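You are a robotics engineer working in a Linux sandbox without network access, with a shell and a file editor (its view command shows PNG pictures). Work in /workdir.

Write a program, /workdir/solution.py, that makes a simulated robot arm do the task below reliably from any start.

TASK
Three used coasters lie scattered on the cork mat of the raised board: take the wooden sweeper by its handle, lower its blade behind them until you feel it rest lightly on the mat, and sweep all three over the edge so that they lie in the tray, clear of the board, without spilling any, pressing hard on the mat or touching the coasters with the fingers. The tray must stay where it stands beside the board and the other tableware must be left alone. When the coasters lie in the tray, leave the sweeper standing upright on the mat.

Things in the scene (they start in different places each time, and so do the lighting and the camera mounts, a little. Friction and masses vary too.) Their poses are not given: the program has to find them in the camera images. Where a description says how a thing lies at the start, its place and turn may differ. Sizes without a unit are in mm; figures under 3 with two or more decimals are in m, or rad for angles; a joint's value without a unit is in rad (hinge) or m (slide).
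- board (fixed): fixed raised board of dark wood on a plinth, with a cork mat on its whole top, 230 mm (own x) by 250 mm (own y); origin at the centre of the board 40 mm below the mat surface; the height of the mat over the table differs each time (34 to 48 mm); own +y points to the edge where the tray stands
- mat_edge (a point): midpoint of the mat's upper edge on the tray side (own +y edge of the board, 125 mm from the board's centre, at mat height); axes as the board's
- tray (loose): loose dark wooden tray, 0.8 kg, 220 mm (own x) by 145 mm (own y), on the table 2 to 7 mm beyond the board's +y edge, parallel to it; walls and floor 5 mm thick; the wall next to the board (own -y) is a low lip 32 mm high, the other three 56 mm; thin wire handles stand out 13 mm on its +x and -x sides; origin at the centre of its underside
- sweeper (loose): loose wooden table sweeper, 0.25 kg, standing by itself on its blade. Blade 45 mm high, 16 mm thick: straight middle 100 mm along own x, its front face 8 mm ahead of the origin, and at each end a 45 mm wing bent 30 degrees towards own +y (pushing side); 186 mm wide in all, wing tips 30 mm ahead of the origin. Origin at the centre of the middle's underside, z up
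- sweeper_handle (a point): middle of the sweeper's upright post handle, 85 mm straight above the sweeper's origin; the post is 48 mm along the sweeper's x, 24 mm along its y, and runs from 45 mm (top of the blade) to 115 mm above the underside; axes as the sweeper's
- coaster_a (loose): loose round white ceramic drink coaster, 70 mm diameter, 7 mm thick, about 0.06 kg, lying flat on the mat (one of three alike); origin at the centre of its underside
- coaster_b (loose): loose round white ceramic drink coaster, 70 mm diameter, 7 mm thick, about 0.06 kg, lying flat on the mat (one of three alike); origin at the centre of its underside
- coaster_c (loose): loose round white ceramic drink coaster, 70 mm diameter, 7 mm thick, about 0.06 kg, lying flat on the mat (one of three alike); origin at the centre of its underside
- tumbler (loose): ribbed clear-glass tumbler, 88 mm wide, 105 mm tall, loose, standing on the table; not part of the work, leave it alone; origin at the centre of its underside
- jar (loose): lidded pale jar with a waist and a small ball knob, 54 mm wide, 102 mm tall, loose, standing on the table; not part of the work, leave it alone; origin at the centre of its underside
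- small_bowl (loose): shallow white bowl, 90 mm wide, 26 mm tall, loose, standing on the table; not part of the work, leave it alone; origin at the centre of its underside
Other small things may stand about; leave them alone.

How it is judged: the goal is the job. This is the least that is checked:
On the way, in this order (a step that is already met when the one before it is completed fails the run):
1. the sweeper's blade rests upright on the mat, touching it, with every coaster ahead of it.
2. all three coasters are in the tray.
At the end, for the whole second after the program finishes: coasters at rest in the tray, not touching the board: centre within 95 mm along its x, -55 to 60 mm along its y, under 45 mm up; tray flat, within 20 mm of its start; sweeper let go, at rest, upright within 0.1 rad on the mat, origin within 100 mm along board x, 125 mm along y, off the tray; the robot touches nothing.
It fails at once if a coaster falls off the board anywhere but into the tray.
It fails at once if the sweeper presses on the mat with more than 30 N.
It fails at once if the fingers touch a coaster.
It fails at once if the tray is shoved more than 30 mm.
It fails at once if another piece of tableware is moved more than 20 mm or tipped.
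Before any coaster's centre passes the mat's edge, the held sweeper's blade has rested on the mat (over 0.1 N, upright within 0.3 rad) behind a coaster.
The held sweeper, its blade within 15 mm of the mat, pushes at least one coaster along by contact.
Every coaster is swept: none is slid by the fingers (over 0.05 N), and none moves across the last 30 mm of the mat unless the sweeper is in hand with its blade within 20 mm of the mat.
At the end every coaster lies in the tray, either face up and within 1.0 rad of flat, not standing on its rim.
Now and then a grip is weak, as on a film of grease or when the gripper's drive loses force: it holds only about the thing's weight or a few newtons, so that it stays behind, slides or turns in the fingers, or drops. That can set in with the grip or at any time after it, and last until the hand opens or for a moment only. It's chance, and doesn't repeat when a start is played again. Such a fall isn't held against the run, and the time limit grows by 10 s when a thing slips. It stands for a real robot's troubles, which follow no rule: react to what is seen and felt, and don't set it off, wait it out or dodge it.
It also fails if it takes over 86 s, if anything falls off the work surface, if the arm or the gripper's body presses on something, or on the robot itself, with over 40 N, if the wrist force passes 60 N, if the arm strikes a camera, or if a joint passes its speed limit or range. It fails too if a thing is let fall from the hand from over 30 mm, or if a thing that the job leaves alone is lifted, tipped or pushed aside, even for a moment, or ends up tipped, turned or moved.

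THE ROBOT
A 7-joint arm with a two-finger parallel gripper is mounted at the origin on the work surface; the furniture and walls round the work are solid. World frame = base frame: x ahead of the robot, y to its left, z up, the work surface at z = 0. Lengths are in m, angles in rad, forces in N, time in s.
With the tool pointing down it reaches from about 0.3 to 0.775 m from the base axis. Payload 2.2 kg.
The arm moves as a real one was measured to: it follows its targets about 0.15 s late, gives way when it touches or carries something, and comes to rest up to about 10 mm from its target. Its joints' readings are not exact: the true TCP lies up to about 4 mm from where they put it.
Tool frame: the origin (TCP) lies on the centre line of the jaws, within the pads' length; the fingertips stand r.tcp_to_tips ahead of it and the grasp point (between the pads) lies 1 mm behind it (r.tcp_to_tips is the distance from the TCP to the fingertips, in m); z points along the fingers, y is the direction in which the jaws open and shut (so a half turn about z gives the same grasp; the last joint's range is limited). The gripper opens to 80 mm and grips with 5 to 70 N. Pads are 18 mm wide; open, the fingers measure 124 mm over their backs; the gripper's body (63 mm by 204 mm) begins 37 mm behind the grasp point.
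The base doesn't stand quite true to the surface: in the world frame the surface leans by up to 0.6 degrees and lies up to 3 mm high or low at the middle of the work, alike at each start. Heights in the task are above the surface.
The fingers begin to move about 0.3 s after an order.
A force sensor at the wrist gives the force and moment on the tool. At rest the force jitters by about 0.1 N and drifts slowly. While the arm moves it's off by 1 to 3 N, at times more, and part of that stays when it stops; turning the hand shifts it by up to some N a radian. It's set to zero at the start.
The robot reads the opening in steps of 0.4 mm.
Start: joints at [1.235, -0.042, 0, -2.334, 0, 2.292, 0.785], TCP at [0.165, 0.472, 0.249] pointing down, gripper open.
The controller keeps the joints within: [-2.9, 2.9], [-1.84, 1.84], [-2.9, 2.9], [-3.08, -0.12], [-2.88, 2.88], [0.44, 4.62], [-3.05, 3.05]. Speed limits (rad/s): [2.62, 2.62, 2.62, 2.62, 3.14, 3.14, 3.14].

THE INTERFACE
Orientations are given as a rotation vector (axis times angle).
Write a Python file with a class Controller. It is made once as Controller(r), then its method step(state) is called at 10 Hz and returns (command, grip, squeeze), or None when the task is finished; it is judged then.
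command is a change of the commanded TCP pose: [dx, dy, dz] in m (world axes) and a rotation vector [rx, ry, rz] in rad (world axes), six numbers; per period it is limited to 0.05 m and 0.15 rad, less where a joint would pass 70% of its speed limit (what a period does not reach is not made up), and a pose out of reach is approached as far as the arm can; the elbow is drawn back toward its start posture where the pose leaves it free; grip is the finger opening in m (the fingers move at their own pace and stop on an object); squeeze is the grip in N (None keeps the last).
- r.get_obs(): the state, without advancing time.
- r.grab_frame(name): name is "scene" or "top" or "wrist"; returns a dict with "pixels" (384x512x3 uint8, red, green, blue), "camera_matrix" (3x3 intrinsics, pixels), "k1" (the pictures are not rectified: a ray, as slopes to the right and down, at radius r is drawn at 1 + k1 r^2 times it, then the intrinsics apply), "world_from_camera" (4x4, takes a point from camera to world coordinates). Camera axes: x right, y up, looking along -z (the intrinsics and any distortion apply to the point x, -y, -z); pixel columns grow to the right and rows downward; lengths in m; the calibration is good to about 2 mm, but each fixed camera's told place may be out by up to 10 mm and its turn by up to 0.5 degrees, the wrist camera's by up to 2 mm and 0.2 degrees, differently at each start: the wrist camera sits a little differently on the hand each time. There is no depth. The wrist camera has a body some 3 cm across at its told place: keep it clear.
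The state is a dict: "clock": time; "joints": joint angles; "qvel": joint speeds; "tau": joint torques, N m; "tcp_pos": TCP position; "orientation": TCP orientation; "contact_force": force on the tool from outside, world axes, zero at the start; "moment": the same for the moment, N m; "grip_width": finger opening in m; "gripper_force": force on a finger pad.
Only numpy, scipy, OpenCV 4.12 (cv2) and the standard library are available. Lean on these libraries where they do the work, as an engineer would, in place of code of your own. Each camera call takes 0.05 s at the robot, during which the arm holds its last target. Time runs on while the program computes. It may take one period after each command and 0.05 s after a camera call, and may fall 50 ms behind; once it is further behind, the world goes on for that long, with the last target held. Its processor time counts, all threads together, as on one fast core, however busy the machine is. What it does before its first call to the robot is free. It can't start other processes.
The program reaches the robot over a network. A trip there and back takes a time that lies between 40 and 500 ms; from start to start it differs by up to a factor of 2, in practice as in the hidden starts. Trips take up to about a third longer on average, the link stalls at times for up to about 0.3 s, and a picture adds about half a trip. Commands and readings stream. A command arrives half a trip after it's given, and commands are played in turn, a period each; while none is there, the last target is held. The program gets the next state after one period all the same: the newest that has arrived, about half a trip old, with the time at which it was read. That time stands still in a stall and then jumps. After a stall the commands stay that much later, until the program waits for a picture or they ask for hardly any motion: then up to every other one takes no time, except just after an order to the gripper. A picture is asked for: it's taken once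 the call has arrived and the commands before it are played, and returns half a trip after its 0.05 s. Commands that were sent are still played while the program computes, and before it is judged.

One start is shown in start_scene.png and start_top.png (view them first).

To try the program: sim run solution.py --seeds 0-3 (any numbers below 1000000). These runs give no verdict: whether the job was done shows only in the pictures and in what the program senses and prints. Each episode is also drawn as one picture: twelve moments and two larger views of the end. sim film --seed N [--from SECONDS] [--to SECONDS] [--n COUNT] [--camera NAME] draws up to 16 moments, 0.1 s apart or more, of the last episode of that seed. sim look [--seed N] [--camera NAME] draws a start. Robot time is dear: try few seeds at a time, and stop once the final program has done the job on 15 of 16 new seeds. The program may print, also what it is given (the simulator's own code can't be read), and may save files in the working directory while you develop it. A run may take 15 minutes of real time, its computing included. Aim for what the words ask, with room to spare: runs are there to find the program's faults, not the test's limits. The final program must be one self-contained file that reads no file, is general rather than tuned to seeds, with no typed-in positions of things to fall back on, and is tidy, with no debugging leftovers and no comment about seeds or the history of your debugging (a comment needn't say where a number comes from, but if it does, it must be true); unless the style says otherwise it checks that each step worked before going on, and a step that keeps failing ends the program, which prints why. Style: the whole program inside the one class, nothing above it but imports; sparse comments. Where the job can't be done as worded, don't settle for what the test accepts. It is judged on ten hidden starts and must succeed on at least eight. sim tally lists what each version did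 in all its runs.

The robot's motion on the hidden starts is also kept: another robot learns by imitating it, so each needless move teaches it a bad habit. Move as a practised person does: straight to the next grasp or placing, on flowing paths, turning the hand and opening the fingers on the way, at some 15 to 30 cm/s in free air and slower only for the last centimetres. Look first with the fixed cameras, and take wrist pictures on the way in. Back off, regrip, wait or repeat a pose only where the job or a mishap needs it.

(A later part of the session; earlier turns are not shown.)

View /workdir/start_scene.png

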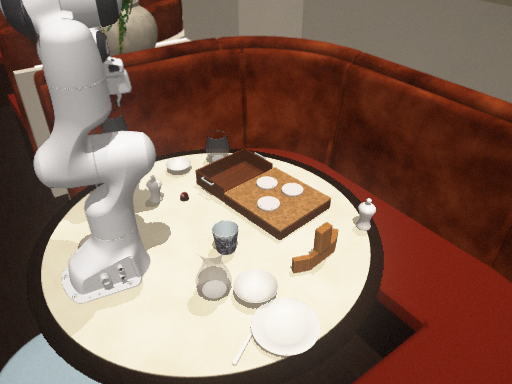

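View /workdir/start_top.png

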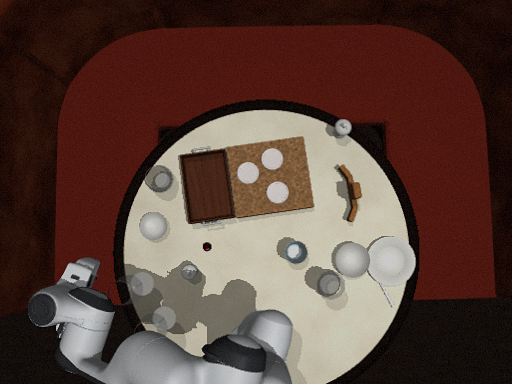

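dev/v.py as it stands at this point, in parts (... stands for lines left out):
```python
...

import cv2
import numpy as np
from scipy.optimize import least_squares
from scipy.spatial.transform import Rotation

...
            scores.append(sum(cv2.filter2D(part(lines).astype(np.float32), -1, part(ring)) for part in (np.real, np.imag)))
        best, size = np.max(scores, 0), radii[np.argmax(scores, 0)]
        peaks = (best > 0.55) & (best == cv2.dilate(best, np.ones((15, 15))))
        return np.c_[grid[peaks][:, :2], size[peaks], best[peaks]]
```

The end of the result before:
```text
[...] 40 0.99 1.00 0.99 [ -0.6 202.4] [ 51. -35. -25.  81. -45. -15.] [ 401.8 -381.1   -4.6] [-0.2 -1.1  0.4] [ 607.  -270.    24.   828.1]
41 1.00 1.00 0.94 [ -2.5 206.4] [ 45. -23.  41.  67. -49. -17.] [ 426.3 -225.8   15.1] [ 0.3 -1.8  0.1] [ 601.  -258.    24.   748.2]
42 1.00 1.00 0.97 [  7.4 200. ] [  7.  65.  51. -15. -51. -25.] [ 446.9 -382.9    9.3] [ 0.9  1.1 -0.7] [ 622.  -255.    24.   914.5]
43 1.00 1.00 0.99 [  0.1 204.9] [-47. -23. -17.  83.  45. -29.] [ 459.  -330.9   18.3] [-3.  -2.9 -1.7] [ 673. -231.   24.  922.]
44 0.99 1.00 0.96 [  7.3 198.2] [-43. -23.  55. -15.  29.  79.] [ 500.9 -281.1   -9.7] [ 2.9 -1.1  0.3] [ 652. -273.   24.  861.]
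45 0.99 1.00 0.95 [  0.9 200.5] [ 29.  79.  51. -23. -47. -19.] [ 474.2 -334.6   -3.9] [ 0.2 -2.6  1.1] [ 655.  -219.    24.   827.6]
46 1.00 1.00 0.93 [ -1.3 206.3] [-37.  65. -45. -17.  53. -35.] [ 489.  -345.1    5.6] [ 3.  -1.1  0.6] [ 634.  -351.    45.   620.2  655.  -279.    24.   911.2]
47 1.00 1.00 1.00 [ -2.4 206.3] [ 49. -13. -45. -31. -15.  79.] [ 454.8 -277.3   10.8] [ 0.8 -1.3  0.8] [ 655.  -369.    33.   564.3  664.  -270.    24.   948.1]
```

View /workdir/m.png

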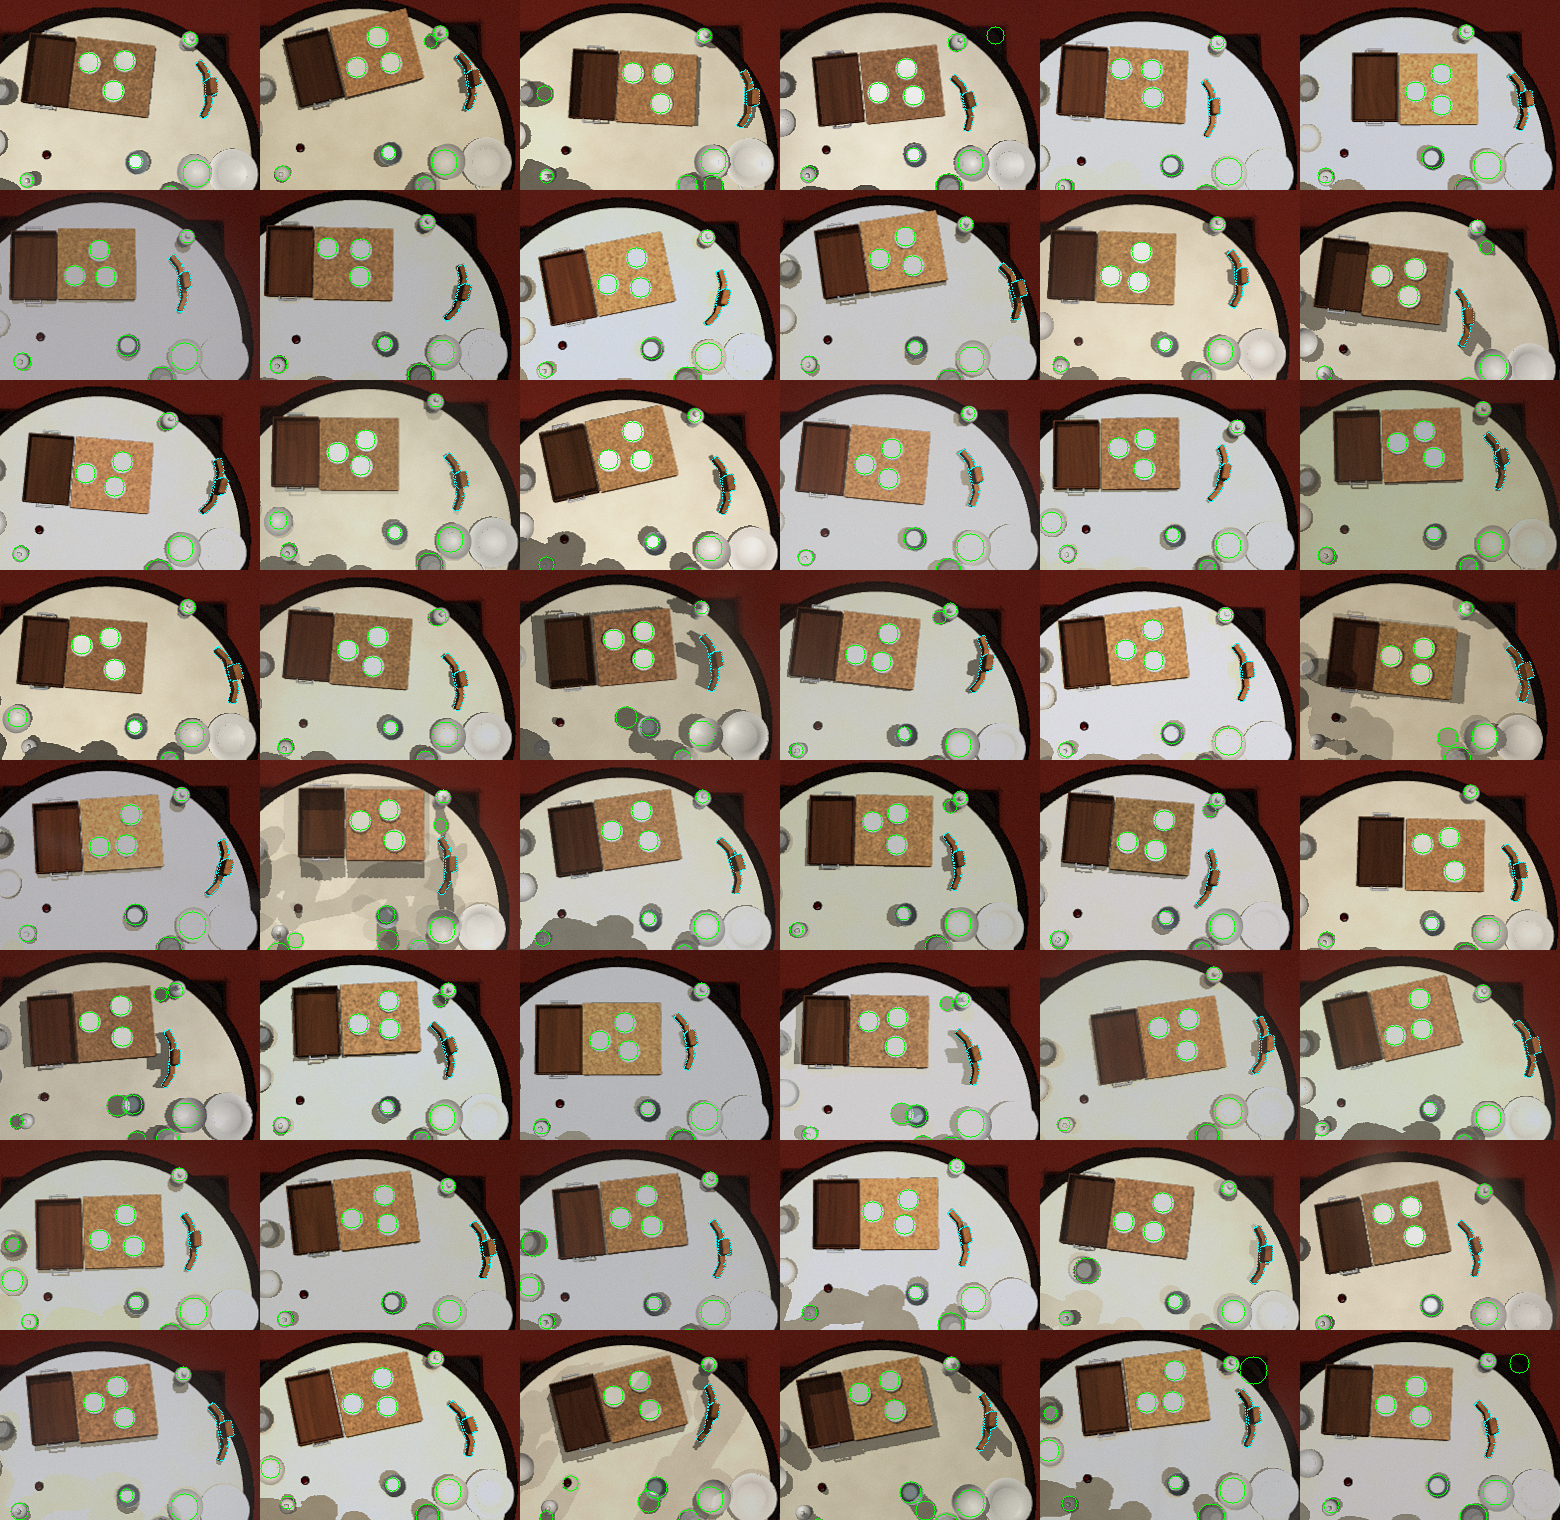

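```bash
cd /workdir; python3 - <<'E'
s=open('dev/vision.txt').read()
s=s.replace("np.c_[grid[peaks][:, :2], size[peaks], best[peaks]]","np.c_[grid[peaks][:, :2], size[peaks] + 0.003]")
open('dev/vision.txt','w').write(s)
E
cat > dev/task.txt <<'E'
        self.opening, self.squeeze = 0.08, 60.0
        self.trim = np.zeros(6)
        self.trim_axes = np.ones(6)
        self.trail = []
        self.flow = self.job()

    def step(self, state):
        self.fresh = not self.trail or state["clock"] > self.state["clock"]
        self.state, self.hand = state, self.hand_pose(state)
        if not self.trail:
            self.goal, self.sent, self.trail = self.hand.copy(), self.hand.copy(), [self.hand.copy()]
        try:
            next(self.flow)
        except StopIteration:
            return None
        self.correct()
        target = self.goal.copy()
        target[:3, 3] += self.trim[:3]
        target[:3, :3] = self.nudge(self.trim)[:3, :3] @ target[:3, :3]
        command, self.sent = self.gap(self.sent, target), target
        self.trail = self.trail[-5:] + [self.goal.copy()]
        return command, self.opening, self.squeeze

    @staticmethod
    def gap(A, B):
        return np.r_[B[:3, 3] - A[:3, 3], Rotation.from_matrix(B[:3, :3] @ A[:3, :3].T).as_rotvec()]

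    def correct(self):
        """Trim away the arm's offset from the path just commanded, whatever its lag along it."""
        gaps = np.array([self.gap(self.hand, T) for T in self.trail])
        dense = np.vstack([np.linspace(a, b, 12) for a, b in zip(gaps, gaps[1:])] or gaps)
        self.error = dense[np.argmin(np.linalg.norm(dense[:, :3], axis=1))]
        if self.fresh:
            limit = np.repeat([0.015, 0.04], 3)
            self.trim = np.clip(self.trim + 0.15 * self.trim_axes * np.clip(self.error, -limit / 2, limit / 2), -limit, limit)

    @staticmethod
    def curve(points):
        return BPoly(np.array(points)[:, None], [0, 1])(np.linspace(0, 1, 200))

    def glide(self, vias, end, speed, arrive=0.02, turn=(0.0, 1.0)):
        """Follow a Bezier curve to the pose end, turning the hand over the share turn of the way."""
        start = self.goal.copy()
        path = self.curve([start[:3, 3], *vias, end[:3, 3]])
        s = np.r_[0, np.cumsum(np.linalg.norm(np.diff(path, axis=0), axis=1) + 1e-9)]
        v = np.minimum(speed, np.sqrt(np.minimum(0.02 ** 2 + 1.0 * s, arrive ** 2 + 0.6 * (s[-1] - s))))
        t = np.r_[0, np.cumsum(2 * np.diff(s) / (v[1:] + v[:-1]))]
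        spin = self.gap(start, end)[3:]
        n = int(np.ceil(max(t[-1] / 0.1, np.linalg.norm(spin) / 0.05)))
        for now in np.interp(np.arange(1, n + 1) / n * t[-1], t, s):
            u = np.clip((now / s[-1] - turn[0]) / (turn[1] - turn[0]), 0, 1)
            self.goal = self.nudge(np.r_[0, 0, 0, spin * u * u * (3 - 2 * u)]) @ start
            self.goal[:3, 3] = [np.interp(now, s, c) for c in path.T]
            yield

    def settle(self, near, turned, periods):
        for _ in range(periods):
            off = self.gap(self.hand, self.goal)
            if np.linalg.norm(off[:3]) < near and np.linalg.norm(off[3:]) < turned:
                return
            yield

    def wait(self, n):
        for _ in range(n): yield

    def job(self):
        P = lambda T: np.r_[T[:3,3]*1e3,np.degrees(Rotation.from_matrix(T[:3,:3]).as_rotvec())].round(1)
        up = np.array([0, 0, 1.0])
        down = np.diag([1.0, -1, -1, 1])
        top = self.look("top")
        self.board = self.spot_board(top)
        self.board, q = self.fit(top, self.mat_model, self.board, (0.02, 0.02, 0.001, 0.002, 0.002, 0.1), (5, 3, 2))
        sweeper = self.spot_sweeper(top)
        tray, q = self.fit(top, self.tray_model, self.board @ self.pose(0, 0.202, -0.041), (0.01, 0.002, 0.001, 0.002, 0.002, 0.01), (5, 3, 2))
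        self.tray = (np.linalg.inv(self.board) @ tray)[:2, 3]
        things = self.find_tableware(top)
        view = self.board @ self.pose(-0.025, -0.075, 0.29) @ down
        self.mark = "view"
        self.trim_axes[:] = 0
        yield from self.glide([self.goal[:3, 3] + 0.13 * up] * 2 + [view[:3, 3] + [0, 0.2, 0]], view, 0.3, 0.05)
        self.trim_axes[:] = 1
        frame = self.look("wrist")
        board, q = self.fit(frame, self.mat_model, self.board, (0.02, 0.02, 0.006, 0.002, 0.002, 0.1), (20, 8, 4, 3))
        shift = (board - self.board)[:2, 3]
        self.board = board
        sweeper[:2, 3] += shift
        things[:, :2] += shift
        sweeper, q2 = self.fit(frame, self.sweeper_model, sweeper, (0.02, 0.02, 0.002, 0.002, 0.002, 0.1), (12, 8, 5, 3))
        coasters = self.find_coasters(frame)
        print("board", P(board), q, "sweeper", P(sweeper), q2, coasters * 1e3, self.tray)
        grip = self.pose(z=0.089) @ down
        grasp = self.pose(*sweeper[:3, 3], self.yaw_of(sweeper)) @ grip
        self.opening = 0.065
        self.mark = "reach"
        p = grasp[:3, 3]
        yield from self.glide([p + 0.2 * up, p + 0.12 * up, p + 0.08 * up], grasp, 0.25, turn=(0, 0.7))
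        self.mark = "settle"
        yield from self.settle(0.004, 0.012, 10)
        self.opening = 0.0
        self.mark = "close"
        while self.state["gripper_force"] < 30:
            self.trim_axes[:3] = self.state["grip_width"] > 0.04
            self.trim_axes[3:] = self.trim_axes[0]
            yield
        self.trim_axes[:] = 1
        self.held = np.linalg.inv(self.hand) @ self.pose(*self.hand[:2, 3], sweeper[2, 3], self.yaw_of(self.hand))
        print("held", P(self.held))
        lane = (coasters[:, 0].max() + coasters[:, 0].min()) / 2
        behind = min(y - 0.058 - 0.577 * max(abs(x - lane) - 0.033, 0) for x, y in coasters)
        land = self.board @ self.pose(lane, max(behind, -0.11))
        hover = self.pose(z=0.022) @ land @ np.linalg.inv(self.held)
        p, h = self.goal[:3, 3].copy(), hover[:3, 3]
        a = np.r_[p[:2], h[2] + 0.015]
        corner = a + self.board[:3, 1] * ((h - a) @ self.board[:3, 1])
        self.mark = "carry"
        yield from self.glide([a, a, a, corner], hover, 0.2, turn=(0.3, 0.9))
        frame = self.look("wrist")
        seen, q = self.fit(frame, self.sweeper_model, frame["hand"] @ self.held, (0.01, 0.002, 0.01, 0.005, 0.01, 0.005), (12, 8, 5, 3))
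        print("held", P(np.linalg.inv(frame["hand"]) @ seen), q)
        board, q = self.fit(frame, self.mat_model, self.board, (0.003, 0.003, 0.001, 0.002, 0.002, 0.005), (10, 5, 3))
        print("board", P(board), q)
        self.mark = "lower"
        yield from self.glide([], self.pose(z=0.005) @ land @ np.linalg.inv(self.held), 0.06)
        base = self.state["contact_force"][2]
        self.mark = "touch"
        for _ in range(25):
            if self.state["contact_force"][2] - base > 2.5:
                break
            self.goal[2, 3] -= 0.0012
            yield
        self.trim_axes[2] = 0
        self.goal[2, 3] += 0.002
        print("touch", P(np.linalg.inv(self.board) @ self.hand @ self.held), base)
        self.mark = "sweep"
        z = self.goal[2, 3]
        end = self.board @ self.pose(self.tray[0], 0.125) @ np.linalg.inv(self.held)
        for _ in self.glide([], end, 0.1, 0.08):
            z += 0.00008 * np.clip(self.state["contact_force"][2] - base - 4, -5, 10)
            self.goal[2, 3] = z
            yield
        self.mark = "end"
        yield from self.wait(5)
        self.look("wrist")
        self.mark = "back"
        rest = self.goal.copy(); rest[:3, 3] -= 0.05 * self.board[:3, 1]
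        yield from self.glide([self.goal[:3, 3] + 0.012 * up, rest[:3, 3] + 0.015 * up], rest, 0.1)
        yield from self.wait(3)
        self.look("wrist")
        self.opening = 0.065
        self.mark = "open"
        while self.state["grip_width"] < 0.04:
            yield
        yield from self.glide([], self.pose(z=0.07) @ self.goal, 0.2)
        self.look("wrist")

E
sed -i 's/^from scipy.optimize/from scipy.interpolate import BPoly\nfrom scipy.optimize/' dev/head.txt
cat dev/head.txt dev/task.txt dev/vision.txt > solution.py
cat > dev/wrap.txt <<'E'

import pickle, time
Base = Controller
class Controller(Base):
    def __init__(s, r):
        s.log, s.fr, s.mark = [], [], ''
        super().__init__(r)
        s.name = f'/workdir/data/run{int(time.time()*10)}.pkl'
    def look(s, n):
        f = super().look(n); s.fr.append((n, len(s.log), {k: v for k, v in f.items() if k != 'colours'})); return f
    def where(s):
        g, names = s.flow, []
        while g is not None and hasattr(g, 'gi_code'):
            names.append(g.gi_code.co_name); g = g.gi_yieldfrom
        return s.mark or '.'.join(names[1:])
    def step(s, st):
        try:
            c = super().step(st)
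        except Exception:
            import traceback; print(traceback.format_exc()); c = None
        s.log.append((st, s.goal.copy(), s.trim.copy(), s.where()))
        if c is None:
            pickle.dump((s.log, s.fr, {k: getattr(s, k, None) for k in ('board', 'held', 'tray')}), open(s.name, 'wb')); print(s.name)
        return c
E
cat > dev/go.sh <<'E'
cd /workdir; cat solution.py dev/wrap.txt $2 > dev/logged.py; sim run dev/logged.py --seeds $1
E
cat > dev/show.py <<'E'
import sys,glob,pickle,numpy as np,cv2
from scipy.spatial.transform import Rotation as Rot
fn=sorted(glob.glob('/workdir/data/run*'))[int(sys.argv[1])]; log,fr,x=pickle.load(open(fn,'rb')); B=x['board']; t0=float(sys.argv[2]); t1=float(sys.argv[3]) if len(sys.argv)>3 else 99
f=lambda v,w=6,p=1:''.join(f'{a:{w}.{p}f}' for a in v)
R=B[:3,:3]
for st,g,tr,m in log:
    if t0<=st['clock']<=t1:
        print(f"{st['clock']:5.2f} g{f((g[:3,3]-B[:3,3])@R*1e3,7)} h{f((st['tcp_pos']-B[:3,3])@R*1e3,7)} r{f(np.degrees((Rot.from_rotvec(st['orientation'])*Rot.from_matrix(g[:3,:3]).inv()).as_rotvec()@R),5)} tz{tr[2]*1e3:5.1f} F{f(st['contact_force']@R,5)} M{f(st['moment']@R,6,2)} w{st['grip_width']*1e3:5.1f}{st['gripper_force']:5.1f} {m}")
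im=[a[2]['pixels'][...,::-1] for a in fr if a[0]=='wrist']
while len(im)%3: im.append(im[0]*0)
cv2.imwrite('/workdir/m.png',np.vstack([np.hstack(im[i:i+3]) for i in range(0,len(im),3)]))
E
bash dev/go.sh 1; python3 dev/show.py -1 0
```

View /workdir/m.png

```text
seed 1: ran (17.76 s, 0.34 s of it while the program computed)
  peaks (forces smoothed over 0.04 s; joint_speed as a share of its limit): {'wrist_N': 6.55, 'joint_speed': 0.18}
  printed:
    board [ 5.706e+02 -7.560e+01  4.250e+01  1.000e-01 -0.000e+00  1.350e+01] 1.0 sweeper [ 480.8 -373.1   -0.6    0.    -0.     8.3] 0.8947368421052632 [[-33.  73.]
     [-47. -35.]
     [ 45. -15.]] [0.00454517 0.20259591]
    held [ -0.9   0.6  87.3 179.6   0.    0.9]
    held [  -9.8   -2.5   84.6 -180.    -0.4   -1.1] 0.8701298701298701
    board [ 5.70e+02 -7.72e+01  4.32e+01  1.00e-01  0.00e+00  1.34e+01] 0.8245614035087719
    touch [-2.300e+00 -1.023e+02  2.200e+00 -3.000e-01 -1.000e-01  0.000e+00] -1.542311231822311
    /workdir/data/run17992177284.pkl
seed 1 drawn, picture: /workdir/pics/film_5_1.png
1 run
 0.00 g -267.9  626.2  209.7 h -267.9  626.2  205.2 r -0.0  0.0  0.0 tz  0.0 F  0.0  0.0  0.0 M  0.00 -0.01  0.00 w 80.5  0.0 view
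 0.56 g -267.9  626.2  219.2 h -267.9  626.2  205.2 r  0.0 -0.0  0.1 tz  0.0 F -0.0  0.2  0.3 M  0.00 -0.00 -0.00 w 80.5  0.0 view
 0.66 g -267.6  625.9  233.6 h -267.9  626.2  205.2 r  0.0 -0.0  0.2 tz  0.0 F  0.1 -0.1 -0.2 M  0.00  0.00  0.00 w 80.5  0.0 view
 0.75 g -266.5  623.9  252.9 h -267.5  626.8  206.0 r  0.1 -0.1  0.6 tz  0.0 F  0.1  0.2 -1.9 M -0.05  0.03  0.00 w 80.5  0.0 view
 0.86 g -262.2  616.2  275.5 h -265.9  629.3  212.4 r  0.5 -0.3  1.3 tz  0.0 F -0.5  0.3 -1.9 M -0.01  0.01 -0.00 w 80.1  0.0 view
 0.95 g -251.7  596.9  293.9 h -264.9  630.7  224.5 r  0.7 -0.5  2.5 tz  0.0 F  0.3  0.2 -1.2 M  0.00  0.02  0.00 w 80.1  0.0 view
 1.06 g -238.4  571.9  303.6 h -263.5  630.0  245.7 r  0.8 -0.6  3.9 tz  0.0 F -2.0  0.4  0.4 M  0.05  0.06  0.01 w 80.1  0.0 view
 1.15 g -224.7  545.7  308.5 h -260.1  624.4  266.3 r  0.9 -0.5  5.1 tz  0.0 F -2.9  1.1 -1.5 M  0.13  0.11  0.02 w 80.1  0.0 view
 1.25 g -211.2  519.1  311.0 h -251.0  608.8  287.2 r  0.9 -0.4  5.6 tz  0.0 F -0.9  1.8  1.3 M  0.14  0.10  0.01 w 80.1  0.0 view
 1.35 g -197.8  492.3  312.1 h -236.0  584.2  302.2 r  0.7 -0.1  6.2 tz  0.0 F -0.4  0.6  2.2 M  0.04  0.01  0.01 w 80.1  0.0 view
 1.46 g -184.7  465.4  312.4 h -218.3  553.6  309.3 r  0.6  0.2  6.6 tz  0.0 F  2.0  1.4 -0.6 M -0.03 -0.04  0.00 w 80.1  0.0 view
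 1.55 g -171.8  438.3  312.1 h -205.2  528.1  310.2 r  0.5  0.4  7.5 tz  0.0 F  0.1  0.7  0.5 M -0.03 -0.03  0.01 w 80.1  0.0 view
 1.66 g -159.2  411.2  311.3 h -192.0  500.6  309.9 r  0.4  0.5  8.2 tz  0.0 F -0.0  1.4 -1.1 M -0.07 -0.05 -0.01 w 80.1  0.0 view
 1.76 g -146.8  383.9  310.3 h -182.0  478.4  309.8 r  0.4  0.4  9.1 tz  0.0 F -2.1  0.7 -0.1 M  0.06  0.03  0.01 w 80.1  0.0 view
 1.86 g -134.7  356.6  309.0 h -169.9  452.9  309.6 r  0.3  0.3  9.7 tz  0.0 F -0.4  1.5  3.9 M  0.05  0.01  0.00 w 80.1  0.0 view
 1.95 g -122.9  329.1  307.6 h -157.8  426.8  309.1 r  0.3  0.3 10.3 tz  0.0 F  1.9  0.8 -1.0 M  0.00 -0.03  0.01 w 80.1  0.0 view
 2.06 g -111.4  301.4  306.0 h -144.4  395.4  308.3 r  0.4  0.3 10.2 tz  0.0 F -1.8  0.7  0.3 M -0.02 -0.03  0.00 w 80.1  0.0 view
 2.16 g -100.3  273.7  304.4 h -133.2  367.2  307.3 r  0.4  0.4 10.3 tz  0.0 F  1.4  0.7 -1.0 M -0.01 -0.01  0.01 w 80.1  0.0 view
 2.25 g  -89.6  245.7  302.7 h -123.9  341.7  306.4 r  0.4  0.5 10.6 tz  0.0 F  1.9 -0.0 -1.0 M  0.01 -0.06  0.00 w 80.1  0.0 view
 2.35 g  -79.3  217.7  301.0 h -115.6  313.5  305.3 r  0.5  0.5 10.4 tz  0.0 F -0.3  0.7  1.1 M  0.00 -0.05  0.00 w 80.1  0.0 view
 2.46 g  -69.5  189.4  299.3 h -108.4  282.7  304.4 r  0.6  0.6  9.9 tz  0.0 F -0.9 -0.2 -0.2 M -0.02 -0.00 -0.00 w 80.1  0.0 view
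 2.55 g  -60.3  160.9  297.5 h -101.5  257.1  304.2 r  0.8  0.5  9.7 tz  0.0 F -1.2  0.6 -1.2 M -0.03  0.00  0.00 w 80.1  0.0 view
 2.66 g  -51.8  132.3  295.9 h  -91.9  227.3  303.4 r  0.9  0.2  8.9 tz  0.0 F -0.5  0.1  2.6 M -0.01 -0.00  0.00 w 80.1  0.0 view
 2.75 g  -44.1  103.3  294.2 h  -83.2  201.8  301.8 r  0.8  0.1  8.5 tz  0.0 F -1.6 -0.5  2.5 M -0.00  0.00  0.00 w 80.1  0.0 view
 2.85 g  -37.5   74.4  292.7 h  -73.9  173.3  299.7 r  0.4 -0.0  7.7 tz  0.0 F -0.3 -0.3  0.0 M  0.01 -0.02 -0.01 w 80.1  0.0 view
 2.96 g  -32.5   47.5  291.4 h  -64.7  141.7  297.7 r -0.2 -0.0  6.5 tz  0.0 F -3.6 -0.2 -0.0 M  0.01 -0.02 -0.00 w 80.1  0.0 view
 3.05 g  -29.1   23.3  290.3 h  -57.8  115.1  296.2 r -0.6  0.0  5.5 tz  0.0 F -2.1 -1.8 -1.4 M  0.02 -0.01 -0.00 w 80.1  0.0 view
 3.15 g  -27.3    1.9  289.5 h  -51.1   86.7  294.8 r -0.7  0.0  4.1 tz  0.0 F -0.7 -0.0  1.2 M  0.02 -0.02 -0.01 w 80.1  0.0 view
 3.25 g  -26.8  -16.5  289.0 h  -45.7   59.2  293.5 r -0.7  0.1  2.8 tz  0.0 F -0.3  1.1 -1.4 M -0.00 -0.03 -0.00 w 80.1  0.0 view
 3.34 g  -27.3  -31.9  288.6 h  -41.5   36.0  292.2 r -0.7  0.1  1.8 tz  0.0 F -2.6 -0.3 -1.0 M -0.01 -0.03 -0.01 w 80.1  0.0 view
 3.45 g  -28.6  -44.3  288.4 h  -37.8   11.9  290.7 r -0.8  0.1  0.8 tz  0.0 F -1.4  0.2  1.0 M -0.01 -0.03 -0.01 w 80.1  0.0 view
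 3.56 g  -30.1  -53.6  288.4 h  -35.3   -8.9  289.5 r -0.9  0.0  0.1 tz  0.0 F -2.2 -0.3 -0.9 M  0.01 -0.04 -0.00 w 80.1  0.0 view
 3.65 g  -31.4  -60.1  288.3 h  -34.4  -24.3  288.7 r -0.9 -0.0 -0.3 tz  0.0 F -1.1 -0.1 -1.8 M  0.01 -0.03 -0.00 w 80.1  0.0 view
 3.75 g  -33.7  -63.9  287.6 h  -34.5  -38.6  288.1 r -1.0 -0.1 -0.6 tz  0.1 F  0.4 -0.4 -0.1 M -0.00 -0.02  0.00 w 80.1  0.0 reach
 4.03 g  -38.3  -71.4  286.0 h  -35.8  -60.1  287.8 r -1.1 -0.3 -0.7 tz  0.1 F -1.7 -0.3 -0.2 M -0.02  0.00 -0.00 w 80.1  0.0 reach
 4.13 g  -45.2  -83.0  283.3 h  -35.2  -59.9  287.7 r -1.0 -0.3 -0.5 tz  0.1 F -1.2  0.6 -0.1 M  0.08 -0.02  0.00 w 80.1  0.0 reach
 4.22 g  -54.5  -98.5  279.4 h  -35.5  -61.1  287.4 r -1.0 -0.3 -0.2 tz  0.2 F -0.8  0.8 -0.4 M  0.15 -0.07  0.00 w 80.1  0.0 reach
 4.33 g  -66.1 -117.7  274.0 h  -39.5  -68.7  285.9 r -1.0 -0.1  0.3 tz  0.2 F -1.2  0.8  1.1 M  0.14 -0.06 -0.00 w 79.0  0.0 reach
 4.43 g  -78.2 -137.8  267.4 h  -46.8  -81.5  283.6 r -0.8  0.1  0.7 tz  0.2 F -1.0  0.4  1.1 M  0.10 -0.05  0.00 w 70.7  0.0 reach
 4.53 g  -90.1 -157.6  259.7 h  -55.9  -96.4  280.6 r -0.6  0.3  1.2 tz  0.1 F  1.3  0.7  1.0 M  0.08 -0.06 -0.00 w 65.8  0.0 reach
 4.63 g -101.8 -177.0  250.9 h  -69.2 -116.3  275.5 r -0.2  0.7  1.5 tz -0.1 F  1.5 -0.0  0.3 M  0.03 -0.06  0.01 w 65.0  0.0 reach
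 4.73 g -113.1 -195.8  240.4 h  -82.8 -135.3  269.2 r  0.3  1.1  1.7 tz -0.4 F -0.7  0.1  1.5 M  0.02 -0.02 -0.01 w 65.0  0.0 reach
 4.83 g -123.9 -213.8  228.0 h  -95.6 -154.4  261.9 r  0.6  1.2  1.8 tz -0.7 F -1.4  0.3  0.4 M -0.00 -0.03  0.00 w 65.0  0.0 reach
 4.93 g -133.8 -230.3  213.3 h -107.1 -173.2  253.1 r  0.7  1.2  1.8 tz -1.0 F -2.2  0.1  0.3 M -0.00 -0.04 -0.00 w 65.0  0.0 reach
 5.03 g -142.4 -244.7  195.6 h -117.0 -190.1  243.6 r  0.8  1.0  1.6 tz -1.2 F -2.2 -0.7  0.6 M -0.01 -0.03 -0.00 w 65.0  0.0 reach
 5.12 g -149.1 -255.8  175.1 h -127.2 -207.8  231.5 r  0.7  0.9  1.3 tz -1.3 F -1.4 -1.0  0.9 M -0.03 -0.03 -0.01 w 65.0  0.0 reach
 5.22 g -153.4 -262.9  152.3 h -136.4 -224.2  217.1 r  0.7  0.8  0.8 tz -1.5 F -1.2  1.1  0.6 M -0.03 -0.02 -0.00 w 65.0  0.0 reach
 5.33 g -155.5 -266.5  129.4 h -144.7 -239.5  198.5 r  0.7  0.7  0.4 tz -1.5 F -3.0 -0.6  0.4 M -0.05 -0.01 -0.01 w 65.0  0.0 reach
 5.43 g -156.3 -267.8  109.0 h -150.4 -250.6  178.1 r  0.7  0.7  0.1 tz -1.3 F -1.4 -0.5 -1.1 M -0.06  0.01 -0.01 w 65.0  0.0 reach
 5.53 g -156.6 -268.2   91.5 h -153.5 -257.7  157.2 r  0.7  0.7  0.1 tz -1.2 F -1.2 -0.8  1.3 M -0.05  0.02 -0.01 w 65.0  0.0 reach
 5.62 g -156.6 -268.3   76.7 h -154.5 -262.3  133.6 r  0.7  0.7  0.1 tz -1.2 F -2.2  0.9 -0.2 M -0.04 -0.01 -0.01 w 65.0  0.0 reach
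 5.73 g -156.6 -268.3   64.8 h -153.9 -264.4  109.8 r  0.6  0.7  0.2 tz -1.0 F -1.8  1.6 -0.9 M -0.01 -0.03 -0.01 w 65.0  0.0 reach
 5.83 g -156.6 -268.3   55.8 h -153.1 -265.3   91.4 r  0.5  0.6  0.3 tz -1.0 F -1.2  0.1 -0.4 M -0.00 -0.05 -0.00 w 65.0  0.0 reach
 5.93 g -156.6 -268.4   49.6 h -152.9 -266.1   76.9 r  0.4  0.5  0.3 tz -1.0 F -1.4  0.2 -0.8 M  0.02 -0.04 -0.00 w 65.0  0.0 reach
 6.03 g -156.6 -268.4   46.2 h -153.2 -266.9   65.6 r  0.3  0.4  0.3 tz -1.0 F -1.8 -0.6  0.6 M  0.01 -0.03 -0.01 w 65.0  0.0 reach
 6.12 g -156.6 -268.4   46.2 h -153.6 -267.7   57.6 r  0.2  0.2  0.3 tz -1.0 F -1.2  0.7 -0.4 M  0.02 -0.02 -0.01 w 65.0  0.0 settle
 6.22 g -156.6 -268.4   46.2 h -153.9 -268.3   51.2 r  0.2  0.0  0.2 tz -1.0 F -1.5  1.2  0.0 M  0.02 -0.01 -0.00 w 65.0  0.0 settle
 6.33 g -156.6 -268.4   46.2 h -153.9 -268.7   47.4 r  0.2 -0.2  0.1 tz -1.0 F -1.9  0.3 -0.9 M  0.02 -0.01 -0.00 w 65.0  0.0 close
 6.43 g -156.6 -268.4   46.2 h -153.5 -269.1   46.5 r  0.2 -0.5 -0.0 tz -1.0 F -1.1  0.7  0.3 M  0.00 -0.01 -0.00 w 65.0  0.0 close
 6.53 g -156.6 -268.4   46.2 h -153.1 -269.6   46.5 r  0.3 -0.8 -0.1 tz -1.0 F -1.6  0.3 -0.1 M  0.00  0.00 -0.01 w 65.0  0.0 close
 6.62 g -156.6 -268.4   46.2 h -152.9 -269.7   46.2 r  0.4 -1.0 -0.2 tz -1.0 F -1.3  0.5  0.1 M  0.01  0.01 -0.01 w 65.0  0.0 close
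 6.72 g -156.6 -268.4   46.2 h -152.8 -269.6   45.8 r  0.5 -1.1 -0.2 tz -0.9 F -1.7 -0.1  0.4 M  0.02  0.01 -0.00 w 64.3  0.0 close
 6.83 g -156.6 -268.4   46.2 h -153.0 -269.7   45.5 r  0.5 -1.1 -0.0 tz -0.8 F -1.6  0.4 -0.6 M  0.01  0.01 -0.00 w 55.6  0.0 close
 6.93 g -156.6 -268.4   46.2 h -153.3 -269.9   45.2 r  0.5 -1.0  0.2 tz -0.7 F -2.0  0.6 -0.1 M  0.00  0.01 -0.00 w 46.1  0.0 close
 7.03 g -156.6 -268.4   46.2 h -153.8 -270.0   44.9 r  0.5 -0.9  0.6 tz -0.7 F -1.2  0.3 -0.0 M  0.01  0.01 -0.01 w 35.9  0.0 close
 7.12 g -156.6 -268.4   46.2 h -154.1 -270.2   44.6 r  0.4 -0.8  0.8 tz -0.7 F -1.6  0.6  0.5 M  0.00  0.01  0.00 w 26.8  0.0 close
 7.22 g -156.6 -268.4   50.4 h -154.2 -270.2   44.5 r  0.3 -0.6  0.9 tz -0.4 F -2.2  1.0  2.7 M  0.26  0.09 -0.00 w 23.8 59.7 carry
 7.33 g -156.6 -268.3   59.3 h -154.1 -270.2   44.5 r  0.3 -0.5  0.9 tz -0.1 F -2.2  1.2  2.5 M  0.23  0.06 -0.00 w 23.8 59.7 carry
 7.43 g -156.6 -268.3   72.7 h -154.1 -270.3   44.6 r  0.3 -0.5  0.9 tz  0.1 F -1.3  0.9  0.3 M  0.17 -0.09  0.01 w 23.8 59.7 carry
 7.53 g -156.6 -267.9   90.7 h -154.0 -270.5   45.1 r  0.2 -0.4  0.9 tz  0.3 F -1.8  0.3 -3.5 M  0.03 -0.00 -0.01 w 23.8 59.7 carry
 7.63 g -156.4 -264.3  109.4 h -153.4 -272.2   49.4 r -0.2 -0.5  0.8 tz  0.2 F -2.6  0.7 -4.0 M  0.06  0.04 -0.00 w 23.8 59.7 carry
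 7.73 g -154.2 -248.9  119.7 h -151.2 -275.5   60.9 r -1.1 -0.9  0.6 tz  0.2 F -2.5 -0.7 -2.1 M -0.01 -0.01 -0.00 w 23.8 59.7 carry
 7.83 g -150.2 -230.3  122.1 h -149.3 -276.9   77.0 r -1.5 -1.2  0.5 tz  0.0 F -2.4  1.9 -1.2 M  0.00  0.03 -0.01 w 23.8 59.7 carry
 7.93 g -144.6 -211.9  122.5 h -147.7 -274.5   99.2 r -1.4 -1.3  0.2 tz -0.2 F -2.0 -2.3 -0.3 M -0.18  0.02 -0.00 w 23.8 59.7 carry
 8.03 g -137.5 -194.1  122.3 h -146.1 -262.7  114.1 r -0.9 -1.2 -0.4 tz -0.5 F -2.6  0.1 -0.8 M -0.18  0.05 -0.01 w 23.8 59.7 carry
 8.12 g -128.9 -176.9  121.6 h -143.7 -244.0  118.6 r -0.3 -1.0 -1.1 tz -0.2 F -0.9 -0.8 -1.2 M -0.10  0.04 -0.00 w 23.8 59.7 carry
 8.22 g -118.7 -160.7  120.7 h -139.8 -219.6  116.9 r  0.5 -0.3 -1.6 tz  0.6 F -2.4  1.2 -2.9 M  0.05  0.02 -0.00 w 23.8 59.7 carry
 8.32 g -106.7 -145.7  119.6 h -134.7 -197.3  114.4 r  1.1  0.4 -2.0 tz  1.7 F -2.8  1.9 -3.2 M  0.05 -0.00 -0.00 w 23.8 59.7 carry
 8.43 g  -92.9 -132.4  118.3 h -127.9 -177.1  113.7 r  1.4  1.0 -2.2 tz  2.9 F -1.4  0.8 -2.4 M -0.02 -0.00 -0.01 w 23.8 59.7 carry
 8.53 g  -77.4 -121.1  116.8 h -119.9 -160.4  114.4 r  1.4  1.2 -2.3 tz  3.8 F -2.7  0.6 -2.6 M -0.04  0.01 -0.01 w 23.8 59.7 carry
 8.63 g  -60.6 -112.3  115.1 h -109.5 -144.6  115.5 r  1.3  1.2 -2.1 tz  4.4 F -2.0  1.0 -2.6 M -0.03  0.01 -0.00 w 23.8 59.7 carry
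 8.72 g  -44.5 -106.4  113.6 h  -98.1 -131.0  116.1 r  1.1  1.0 -1.7 tz  4.8 F -1.2 -0.2 -2.8 M -0.06 -0.07 -0.01 w 23.8 59.7 carry
 8.83 g  -30.6 -103.1  112.2 h  -84.5 -116.0  117.0 r  0.8  0.6 -1.0 tz  4.8 F -1.0 -0.4 -2.8 M  0.02 -0.01 -0.01 w 23.8 59.7 carry
 8.93 g  -19.1 -101.4  111.1 h  -72.7 -105.3  119.2 r  0.4  0.3 -0.5 tz  4.3 F -3.1  1.7 -3.4 M  0.09  0.03  0.00 w 23.8 59.7 carry
 9.03 g  -10.4 -100.7  110.2 h  -58.4  -98.0  121.6 r  0.1 -0.1 -0.1 tz  3.2 F -1.9  0.3 -2.6 M  0.10 -0.00  0.00 w 23.8 59.7 carry
 9.13 g   -4.5 -100.5  109.7 h  -43.3  -95.4  121.3 r -0.3 -0.5  0.0 tz  2.1 F -1.7  1.2 -1.5 M  0.07 -0.01  0.00 w 23.8 59.7 carry
 9.22 g   -1.0 -100.5  109.3 h  -31.8  -96.1  118.7 r -0.6 -0.8  0.1 tz  1.1 F  0.1  0.3 -1.9 M  0.05 -0.01  0.01 w 23.8 59.7 carry
 9.33 g   -1.0 -100.5  105.6 h  -20.5  -98.4  114.5 r -0.8 -1.0 -0.0 tz  0.6 F -1.4 -0.0 -2.2 M  0.03 -0.01 -0.00 w 23.8 59.7 lower
 9.57 g   -1.0 -100.5  100.3 h   -6.1 -103.7  108.1 r -1.0 -1.3 -0.1 tz  0.9 F -0.8  0.6 -2.0 M  0.01 -0.02  0.00 w 23.8 59.7 lower
 9.68 g   -1.0 -100.5   95.3 h   -5.0 -104.3  107.3 r -0.9 -1.2 -0.1 tz  1.2 F -1.3 -0.0 -2.2 M  0.01  0.01  0.00 w 23.8 59.7 lower
 9.78 g   -1.0 -100.5   92.3 h   -5.4 -104.0  105.7 r -0.8 -1.1 -0.1 tz  1.8 F -1.7 -0.0 -1.4 M -0.00  0.01 -0.00 w 23.8 59.7 lower
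 9.88 g   -1.0 -100.5   91.1 h   -6.4 -103.4  101.6 r -0.6 -0.8 -0.1 tz  1.8 F -1.3 -0.1 -1.5 M  0.01  0.04 -0.01 w 23.8 59.7 touch
 9.97 g   -1.0 -100.5   89.9 h   -7.5 -102.8   96.4 r -0.4 -0.4 -0.1 tz  1.8 F -1.8  0.5 -3.1 M  0.03  0.04 -0.01 w 23.8 59.7 touch
10.07 g   -1.0 -100.5   88.7 h   -7.7 -102.6   92.6 r -0.3 -0.1 -0.1 tz  1.8 F -1.2  0.0 -2.7 M  0.00  0.04 -0.01 w 23.8 59.7 touch
10.18 g   -1.0 -100.5   87.5 h   -6.6 -102.6   91.1 r -0.2 -0.1 -0.1 tz  1.8 F -1.4  0.4 -2.2 M -0.00  0.01 -0.01 w 23.8 59.7 touch
10.27 g   -1.0 -100.5   86.3 h   -5.3 -102.5   90.8 r -0.2 -0.1 -0.0 tz  1.8 F -1.0 -0.2 -2.1 M -0.00 -0.00  0.00 w 23.8 59.7 touch
10.38 g   -1.0 -100.5   85.1 h   -4.2 -102.0   90.1 r -0.2 -0.1  0.0 tz  1.8 F -1.2  0.2 -2.3 M  0.01 -0.00  0.00 w 23.8 59.7 touch
10.48 g   -1.0 -100.5   83.9 h   -3.2 -101.8   89.7 r -0.3 -0.1  0.0 tz  1.8 F -1.1 -0.2 -1.8 M -0.06 -0.01  0.01 w 23.8 59.7 touch
10.58 g   -0.9  -96.2   85.8 h   -2.6 -101.8   89.6 r -0.3 -0.1  0.0 tz  1.8 F -2.7  0.4  1.2 M  0.06  0.33 -0.01 w 23.8 59.7 sweep
10.68 g   -0.7  -87.5   85.7 h   -2.3 -101.9   89.5 r -0.3 -0.2  0.0 tz  1.8 F -3.0  0.2  1.7 M  0.03  0.33 -0.01 w 23.8 59.7 sweep
10.78 g   -0.4  -77.8   85.6 h   -2.1 -101.6   89.5 r -0.3 -0.2  0.0 tz  1.8 F -2.2 -0.3  0.7 M -0.29  0.22 -0.01 w 23.8 59.7 sweep
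10.88 g   -0.2  -68.1   85.5 h   -1.1  -99.9   89.5 r -0.3 -0.2  0.0 tz  1.8 F -2.8 -1.3  0.9 M -0.37  0.21 -0.01 w 23.8 59.7 sweep
10.98 g    0.0  -58.5   85.5 h    2.5  -93.4   89.4 r -0.2 -0.2  0.0 tz  1.8 F -2.5 -2.2  3.7 M -0.53  0.26 -0.01 w 23.8 59.7 sweep
11.08 g    0.3  -48.8   85.9 h    6.8  -85.1   89.3 r -0.1 -0.2  0.1 tz  1.8 F -3.8 -2.3  7.4 M -0.75  0.24 -0.01 w 23.8 59.7 sweep
11.18 g    0.5  -39.1   86.2 h    9.5  -77.5   89.3 r -0.1 -0.1  0.1 tz  1.8 F -2.4 -3.0  6.2 M -0.90  0.09 -0.00 w 23.8 59.7 sweep
11.28 g    0.7  -29.4   86.5 h   10.5  -68.4   89.3 r -0.0  0.1  0.1 tz  1.8 F -0.9 -1.9  5.6 M -0.87 -0.11 -0.01 w 23.8 59.7 sweep
11.38 g    1.0  -19.7   86.7 h   10.3  -58.3   89.3 r  0.2  0.3  0.1 tz  1.8 F -0.4 -3.1  5.1 M -1.09 -0.27 -0.15 w 23.8 59.7 sweep
11.48 g    1.2  -10.0   86.7 h    9.1  -47.1   89.4 r  0.4  0.6 -0.0 tz  1.8 F -0.9 -2.2  3.6 M -0.77 -0.45 -0.09 w 23.8 59.7 sweep
11.57 g    1.5   -0.3   86.8 h    7.8  -37.8   89.6 r  0.5  0.9 -0.1 tz  1.8 F -1.4 -2.5  3.9 M -0.82 -0.49 -0.10 w 23.8 59.7 sweep
11.68 g    1.7    9.4   86.9 h    6.6  -28.2   89.6 r  0.6  1.0 -0.2 tz  1.8 F -1.7 -3.4  3.4 M -0.82 -0.49 -0.11 w 23.8 59.7 sweep
11.78 g    1.9   19.1   87.0 h    5.6  -18.6   89.6 r  0.6  0.9 -0.2 tz  1.8 F -0.8 -2.5  3.9 M -0.83 -0.47 -0.11 w 23.8 59.7 sweep
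11.88 g    2.2   28.8   87.2 h    4.6   -8.8   89.6 r  0.5  0.9 -0.2 tz  1.8 F -2.0 -2.3  4.8 M -0.82 -0.43 -0.11 w 23.8 59.7 sweep
11.97 g    2.4   38.5   87.3 h    3.7    1.2   89.6 r  0.4  0.8 -0.2 tz  1.8 F -1.2 -4.4  4.2 M -0.81 -0.42 -0.10 w 23.8 59.7 sweep
12.07 g    2.7   48.1   87.3 h    2.9   11.2   89.6 r  0.3  0.7 -0.2 tz  1.8 F -0.3 -2.1  2.3 M -0.79 -0.39 -0.10 w 23.8 59.7 sweep
12.18 g    2.9   57.8   87.4 h    2.3   21.2   89.5 r  0.3  0.6 -0.1 tz  1.8 F -1.9 -1.9  3.8 M -0.74 -0.35 -0.09 w 23.8 59.7 sweep
12.28 g    3.1   67.5   87.4 h    1.4   31.4   89.5 r  0.2  0.7  0.0 tz  1.8 F -1.0 -1.8  3.1 M -0.73 -0.09 -0.01 w 23.8 59.9 sweep
12.38 g    3.4   77.2   87.5 h    1.0   41.3   89.4 r  0.2  0.7  0.1 tz  1.8 F -1.6 -2.9  3.3 M -0.74 -0.06 -0.00 w 23.8 59.9 sweep
12.48 g    3.6   86.9   87.6 h    0.8   51.8   89.5 r  0.1  0.7  0.2 tz  1.8 F -2.2 -2.1  4.1 M -0.83 -0.00  0.00 w 23.8 60.0 sweep
12.57 g    3.8   96.6   87.8 h    0.8   60.6   89.5 r  0.0  0.6  0.2 tz  1.8 F -1.0 -2.3  4.4 M -0.71  0.01  0.01 w 23.8 60.0 sweep
12.68 g    4.1  106.3   87.9 h    1.0   71.2   89.5 r  0.0  0.6  0.2 tz  1.8 F -1.8 -2.3  4.3 M -0.67  0.05  0.00 w 23.8 60.0 sweep
12.78 g    4.3  116.0   88.1 h    1.3   80.2   89.5 r  0.0  0.5  0.2 tz  1.8 F -1.9 -2.6  4.5 M -0.65  0.08  0.01 w 23.8 60.0 sweep
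12.88 g    4.5  125.0   88.1 h    1.6   90.1   89.5 r -0.0  0.5  0.2 tz  1.8 F -0.9 -2.1  3.2 M -0.53  0.11  0.00 w 23.8 60.0 sweep
12.97 g    4.5  125.0   88.1 h    2.1  100.3   89.5 r  0.0  0.4  0.1 tz  1.8 F -1.0 -1.9  4.2 M -0.52  0.04  0.00 w 23.8 60.0 end
13.08 g    4.5  125.0   88.1 h    2.6  111.0   89.6 r -0.0  0.4  0.1 tz  1.8 F -1.7 -0.5  3.0 M -0.50  0.08  0.01 w 23.8 60.0 end
13.18 g    4.5  125.0   88.1 h    2.9  119.6   89.6 r -0.0  0.3  0.1 tz  1.8 F -1.2  0.0  3.5 M -0.42  0.03  0.00 w 23.8 60.0 end
13.28 g    4.5  125.0   88.1 h    3.1  123.1   89.6 r -0.1  0.2  0.0 tz  1.8 F -0.9 -0.4  2.7 M -0.40  0.02  0.00 w 23.8 60.0 end
13.38 g    4.5  125.0   88.1 h    3.1  123.1   89.6 r -0.1  0.2  0.0 tz  1.8 F -1.4  0.2  3.2 M -0.12  0.08  0.04 w 23.8 60.0 end
13.47 g    4.5  123.3   91.7 h    3.1  123.1   89.6 r -0.1  0.2  0.0 tz  1.8 F -1.8 -0.2  3.3 M -0.11  0.13  0.04 w 23.8 60.0 back
13.72 g    4.5  116.1   95.7 h    3.1  123.1   89.6 r -0.1  0.2  0.0 tz  1.8 F -1.9 -0.0  3.2 M -0.11  0.17  0.04 w 23.8 60.0 back
13.83 g    4.5  106.9   97.7 h    3.1  123.0   89.6 r -0.1  0.2  0.0 tz  1.8 F -1.0  0.1  0.8 M  0.05  0.03  0.01 w 23.8 60.0 back
13.93 g    4.5   97.6   98.3 h    3.0  122.1   89.8 r -0.1  0.2 -0.1 tz  1.8 F -1.4  1.4 -1.7 M  0.17  0.02 -0.00 w 23.8 60.0 back
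14.03 g    4.5   88.2   97.5 h    2.5  117.6   90.3 r -0.2  0.1 -0.5 tz  1.8 F -1.6  0.4 -3.2 M  0.10 -0.01  0.00 w 23.8 60.0 back
14.12 g    4.5   80.1   95.0 h    1.6  109.0   91.9 r -0.5  0.0 -1.1 tz  1.8 F -1.1  0.4 -2.6 M  0.04  0.02 -0.01 w 23.8 60.0 back
14.23 g    4.5   75.8   91.2 h    0.9   98.5   93.6 r -0.7 -0.2 -1.3 tz  1.8 F -2.1 -0.1 -0.7 M  0.02  0.01 -0.00 w 23.8 60.0 back
14.32 g    4.5   75.0   88.1 h    0.2   89.7   94.5 r -0.8 -0.3 -1.3 tz  1.8 F -1.9  0.5 -1.7 M -0.00 -0.00 -0.01 w 23.8 60.0 back
14.43 g    4.5   75.0   88.1 h   -1.4   80.9   94.8 r -0.9 -0.3 -1.2 tz  1.8 F -1.6  0.2 -2.7 M -0.04  0.05 -0.01 w 23.8 60.0 back
14.53 g    4.5   75.0   88.1 h   -2.8   76.2   93.9 r -0.9 -0.2 -0.9 tz  1.8 F -1.9  0.0 -2.4 M -0.05  0.02 -0.01 w 23.8 60.0 back
14.62 g    4.5   75.0   88.1 h   -3.5   75.2   91.7 r -0.9  0.0 -0.7 tz  1.8 F -1.4  0.2 -2.4 M -0.01  0.05 -0.01 w 23.8 60.0 back
14.73 g    4.5   75.0   88.1 h   -2.6   75.0   89.9 r -0.9  0.1 -0.4 tz  1.8 F -3.4  1.1  1.2 M  0.27  0.46  0.00 w 23.8 60.0 open
14.97 g    4.5   75.0   88.1 h    0.7   74.3   90.4 r -0.8 -0.1 -0.0 tz  1.8 F -1.6  0.2 -1.4 M  0.07  0.13  0.00 w 23.8 60.0 open
15.07 g    4.5   75.0   88.1 h    1.1   74.3   90.3 r -0.8 -0.1  0.0 tz  1.8 F -1.7  0.4 -1.3 M  0.07  0.22 -0.00 w 23.8 60.0 open
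15.18 g    4.5   75.0   88.1 h    1.7   74.2   90.5 r -0.7 -0.2  0.1 tz  1.8 F -1.8 -0.0 -2.1 M  0.04  0.11  0.00 w 23.8 60.0 open
15.27 g    4.5   75.0   88.1 h    2.3   74.2   90.5 r -0.7 -0.3  0.1 tz  1.8 F -1.7  0.7 -0.2 M  0.02 -0.01 -0.00 w 24.6  0.0 open
15.38 g    4.5   75.0   88.1 h    3.9   74.0   91.6 r -0.6 -0.5  0.1 tz  1.8 F -1.0 -0.6 -0.1 M  0.02  0.00 -0.01 w 32.9  0.0 open
15.47 g    4.5   75.0   92.3 h    5.0   73.9   92.5 r -0.5 -0.6  0.1 tz  1.8 F -1.5 -0.2  0.2 M  0.01  0.01 -0.00 w 42.7  0.0 open
15.53 g    4.5   75.0  101.1 h    5.2   73.9   92.6 r -0.5 -0.6  0.1 tz  1.8 F -1.5  0.2 -0.1 M  0.02  0.02 -0.00 w 48.4  0.0 open
15.68 g    4.5   75.0  114.4 h    5.7   73.9   92.5 r -0.4 -0.7  0.0 tz  1.8 F -1.7  0.4 -0.7 M  0.03  0.05 -0.01 w 62.7  0.0 open
15.77 g    4.6   75.0  128.6 h    7.0   73.7   93.6 r -0.4 -0.8  0.0 tz  1.8 F -1.5  0.8 -1.3 M  0.03  0.07 -0.01 w 64.6  0.0 open
15.88 g    4.6   75.1  140.1 h   10.7   72.9   97.4 r -0.4 -1.2  0.0 tz  1.8 F -1.8 -0.2 -0.9 M  0.02  0.04 -0.00 w 65.0  0.0 open
15.98 g    4.6   75.1  148.8 h   14.1   72.1  106.9 r -0.4 -1.3 -0.0 tz  1.8 F -1.3 -0.4 -0.7 M  0.01  0.02  0.00 w 65.0  0.0 open
16.07 g    4.6   75.1  154.8 h   15.5   71.8  120.0 r -0.4 -1.2 -0.1 tz  1.8 F -2.4 -0.8 -1.7 M  0.00 -0.00 -0.01 w 65.0  0.0 open
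16.18 g    4.6   75.1  158.1 h   14.6   72.1  136.3 r -0.3 -1.1 -0.1 tz  1.8 F -2.1  1.4  0.7 M  0.01 -0.00 -0.00 w 65.0  0.0 open
16.28 g    4.6   75.1  158.1 h   12.4   72.7  147.8 r -0.3 -0.9 -0.1 tz  1.8 F -1.4  0.5  0.1 M  0.02  0.03 -0.01 w 65.0  0.0 open
```

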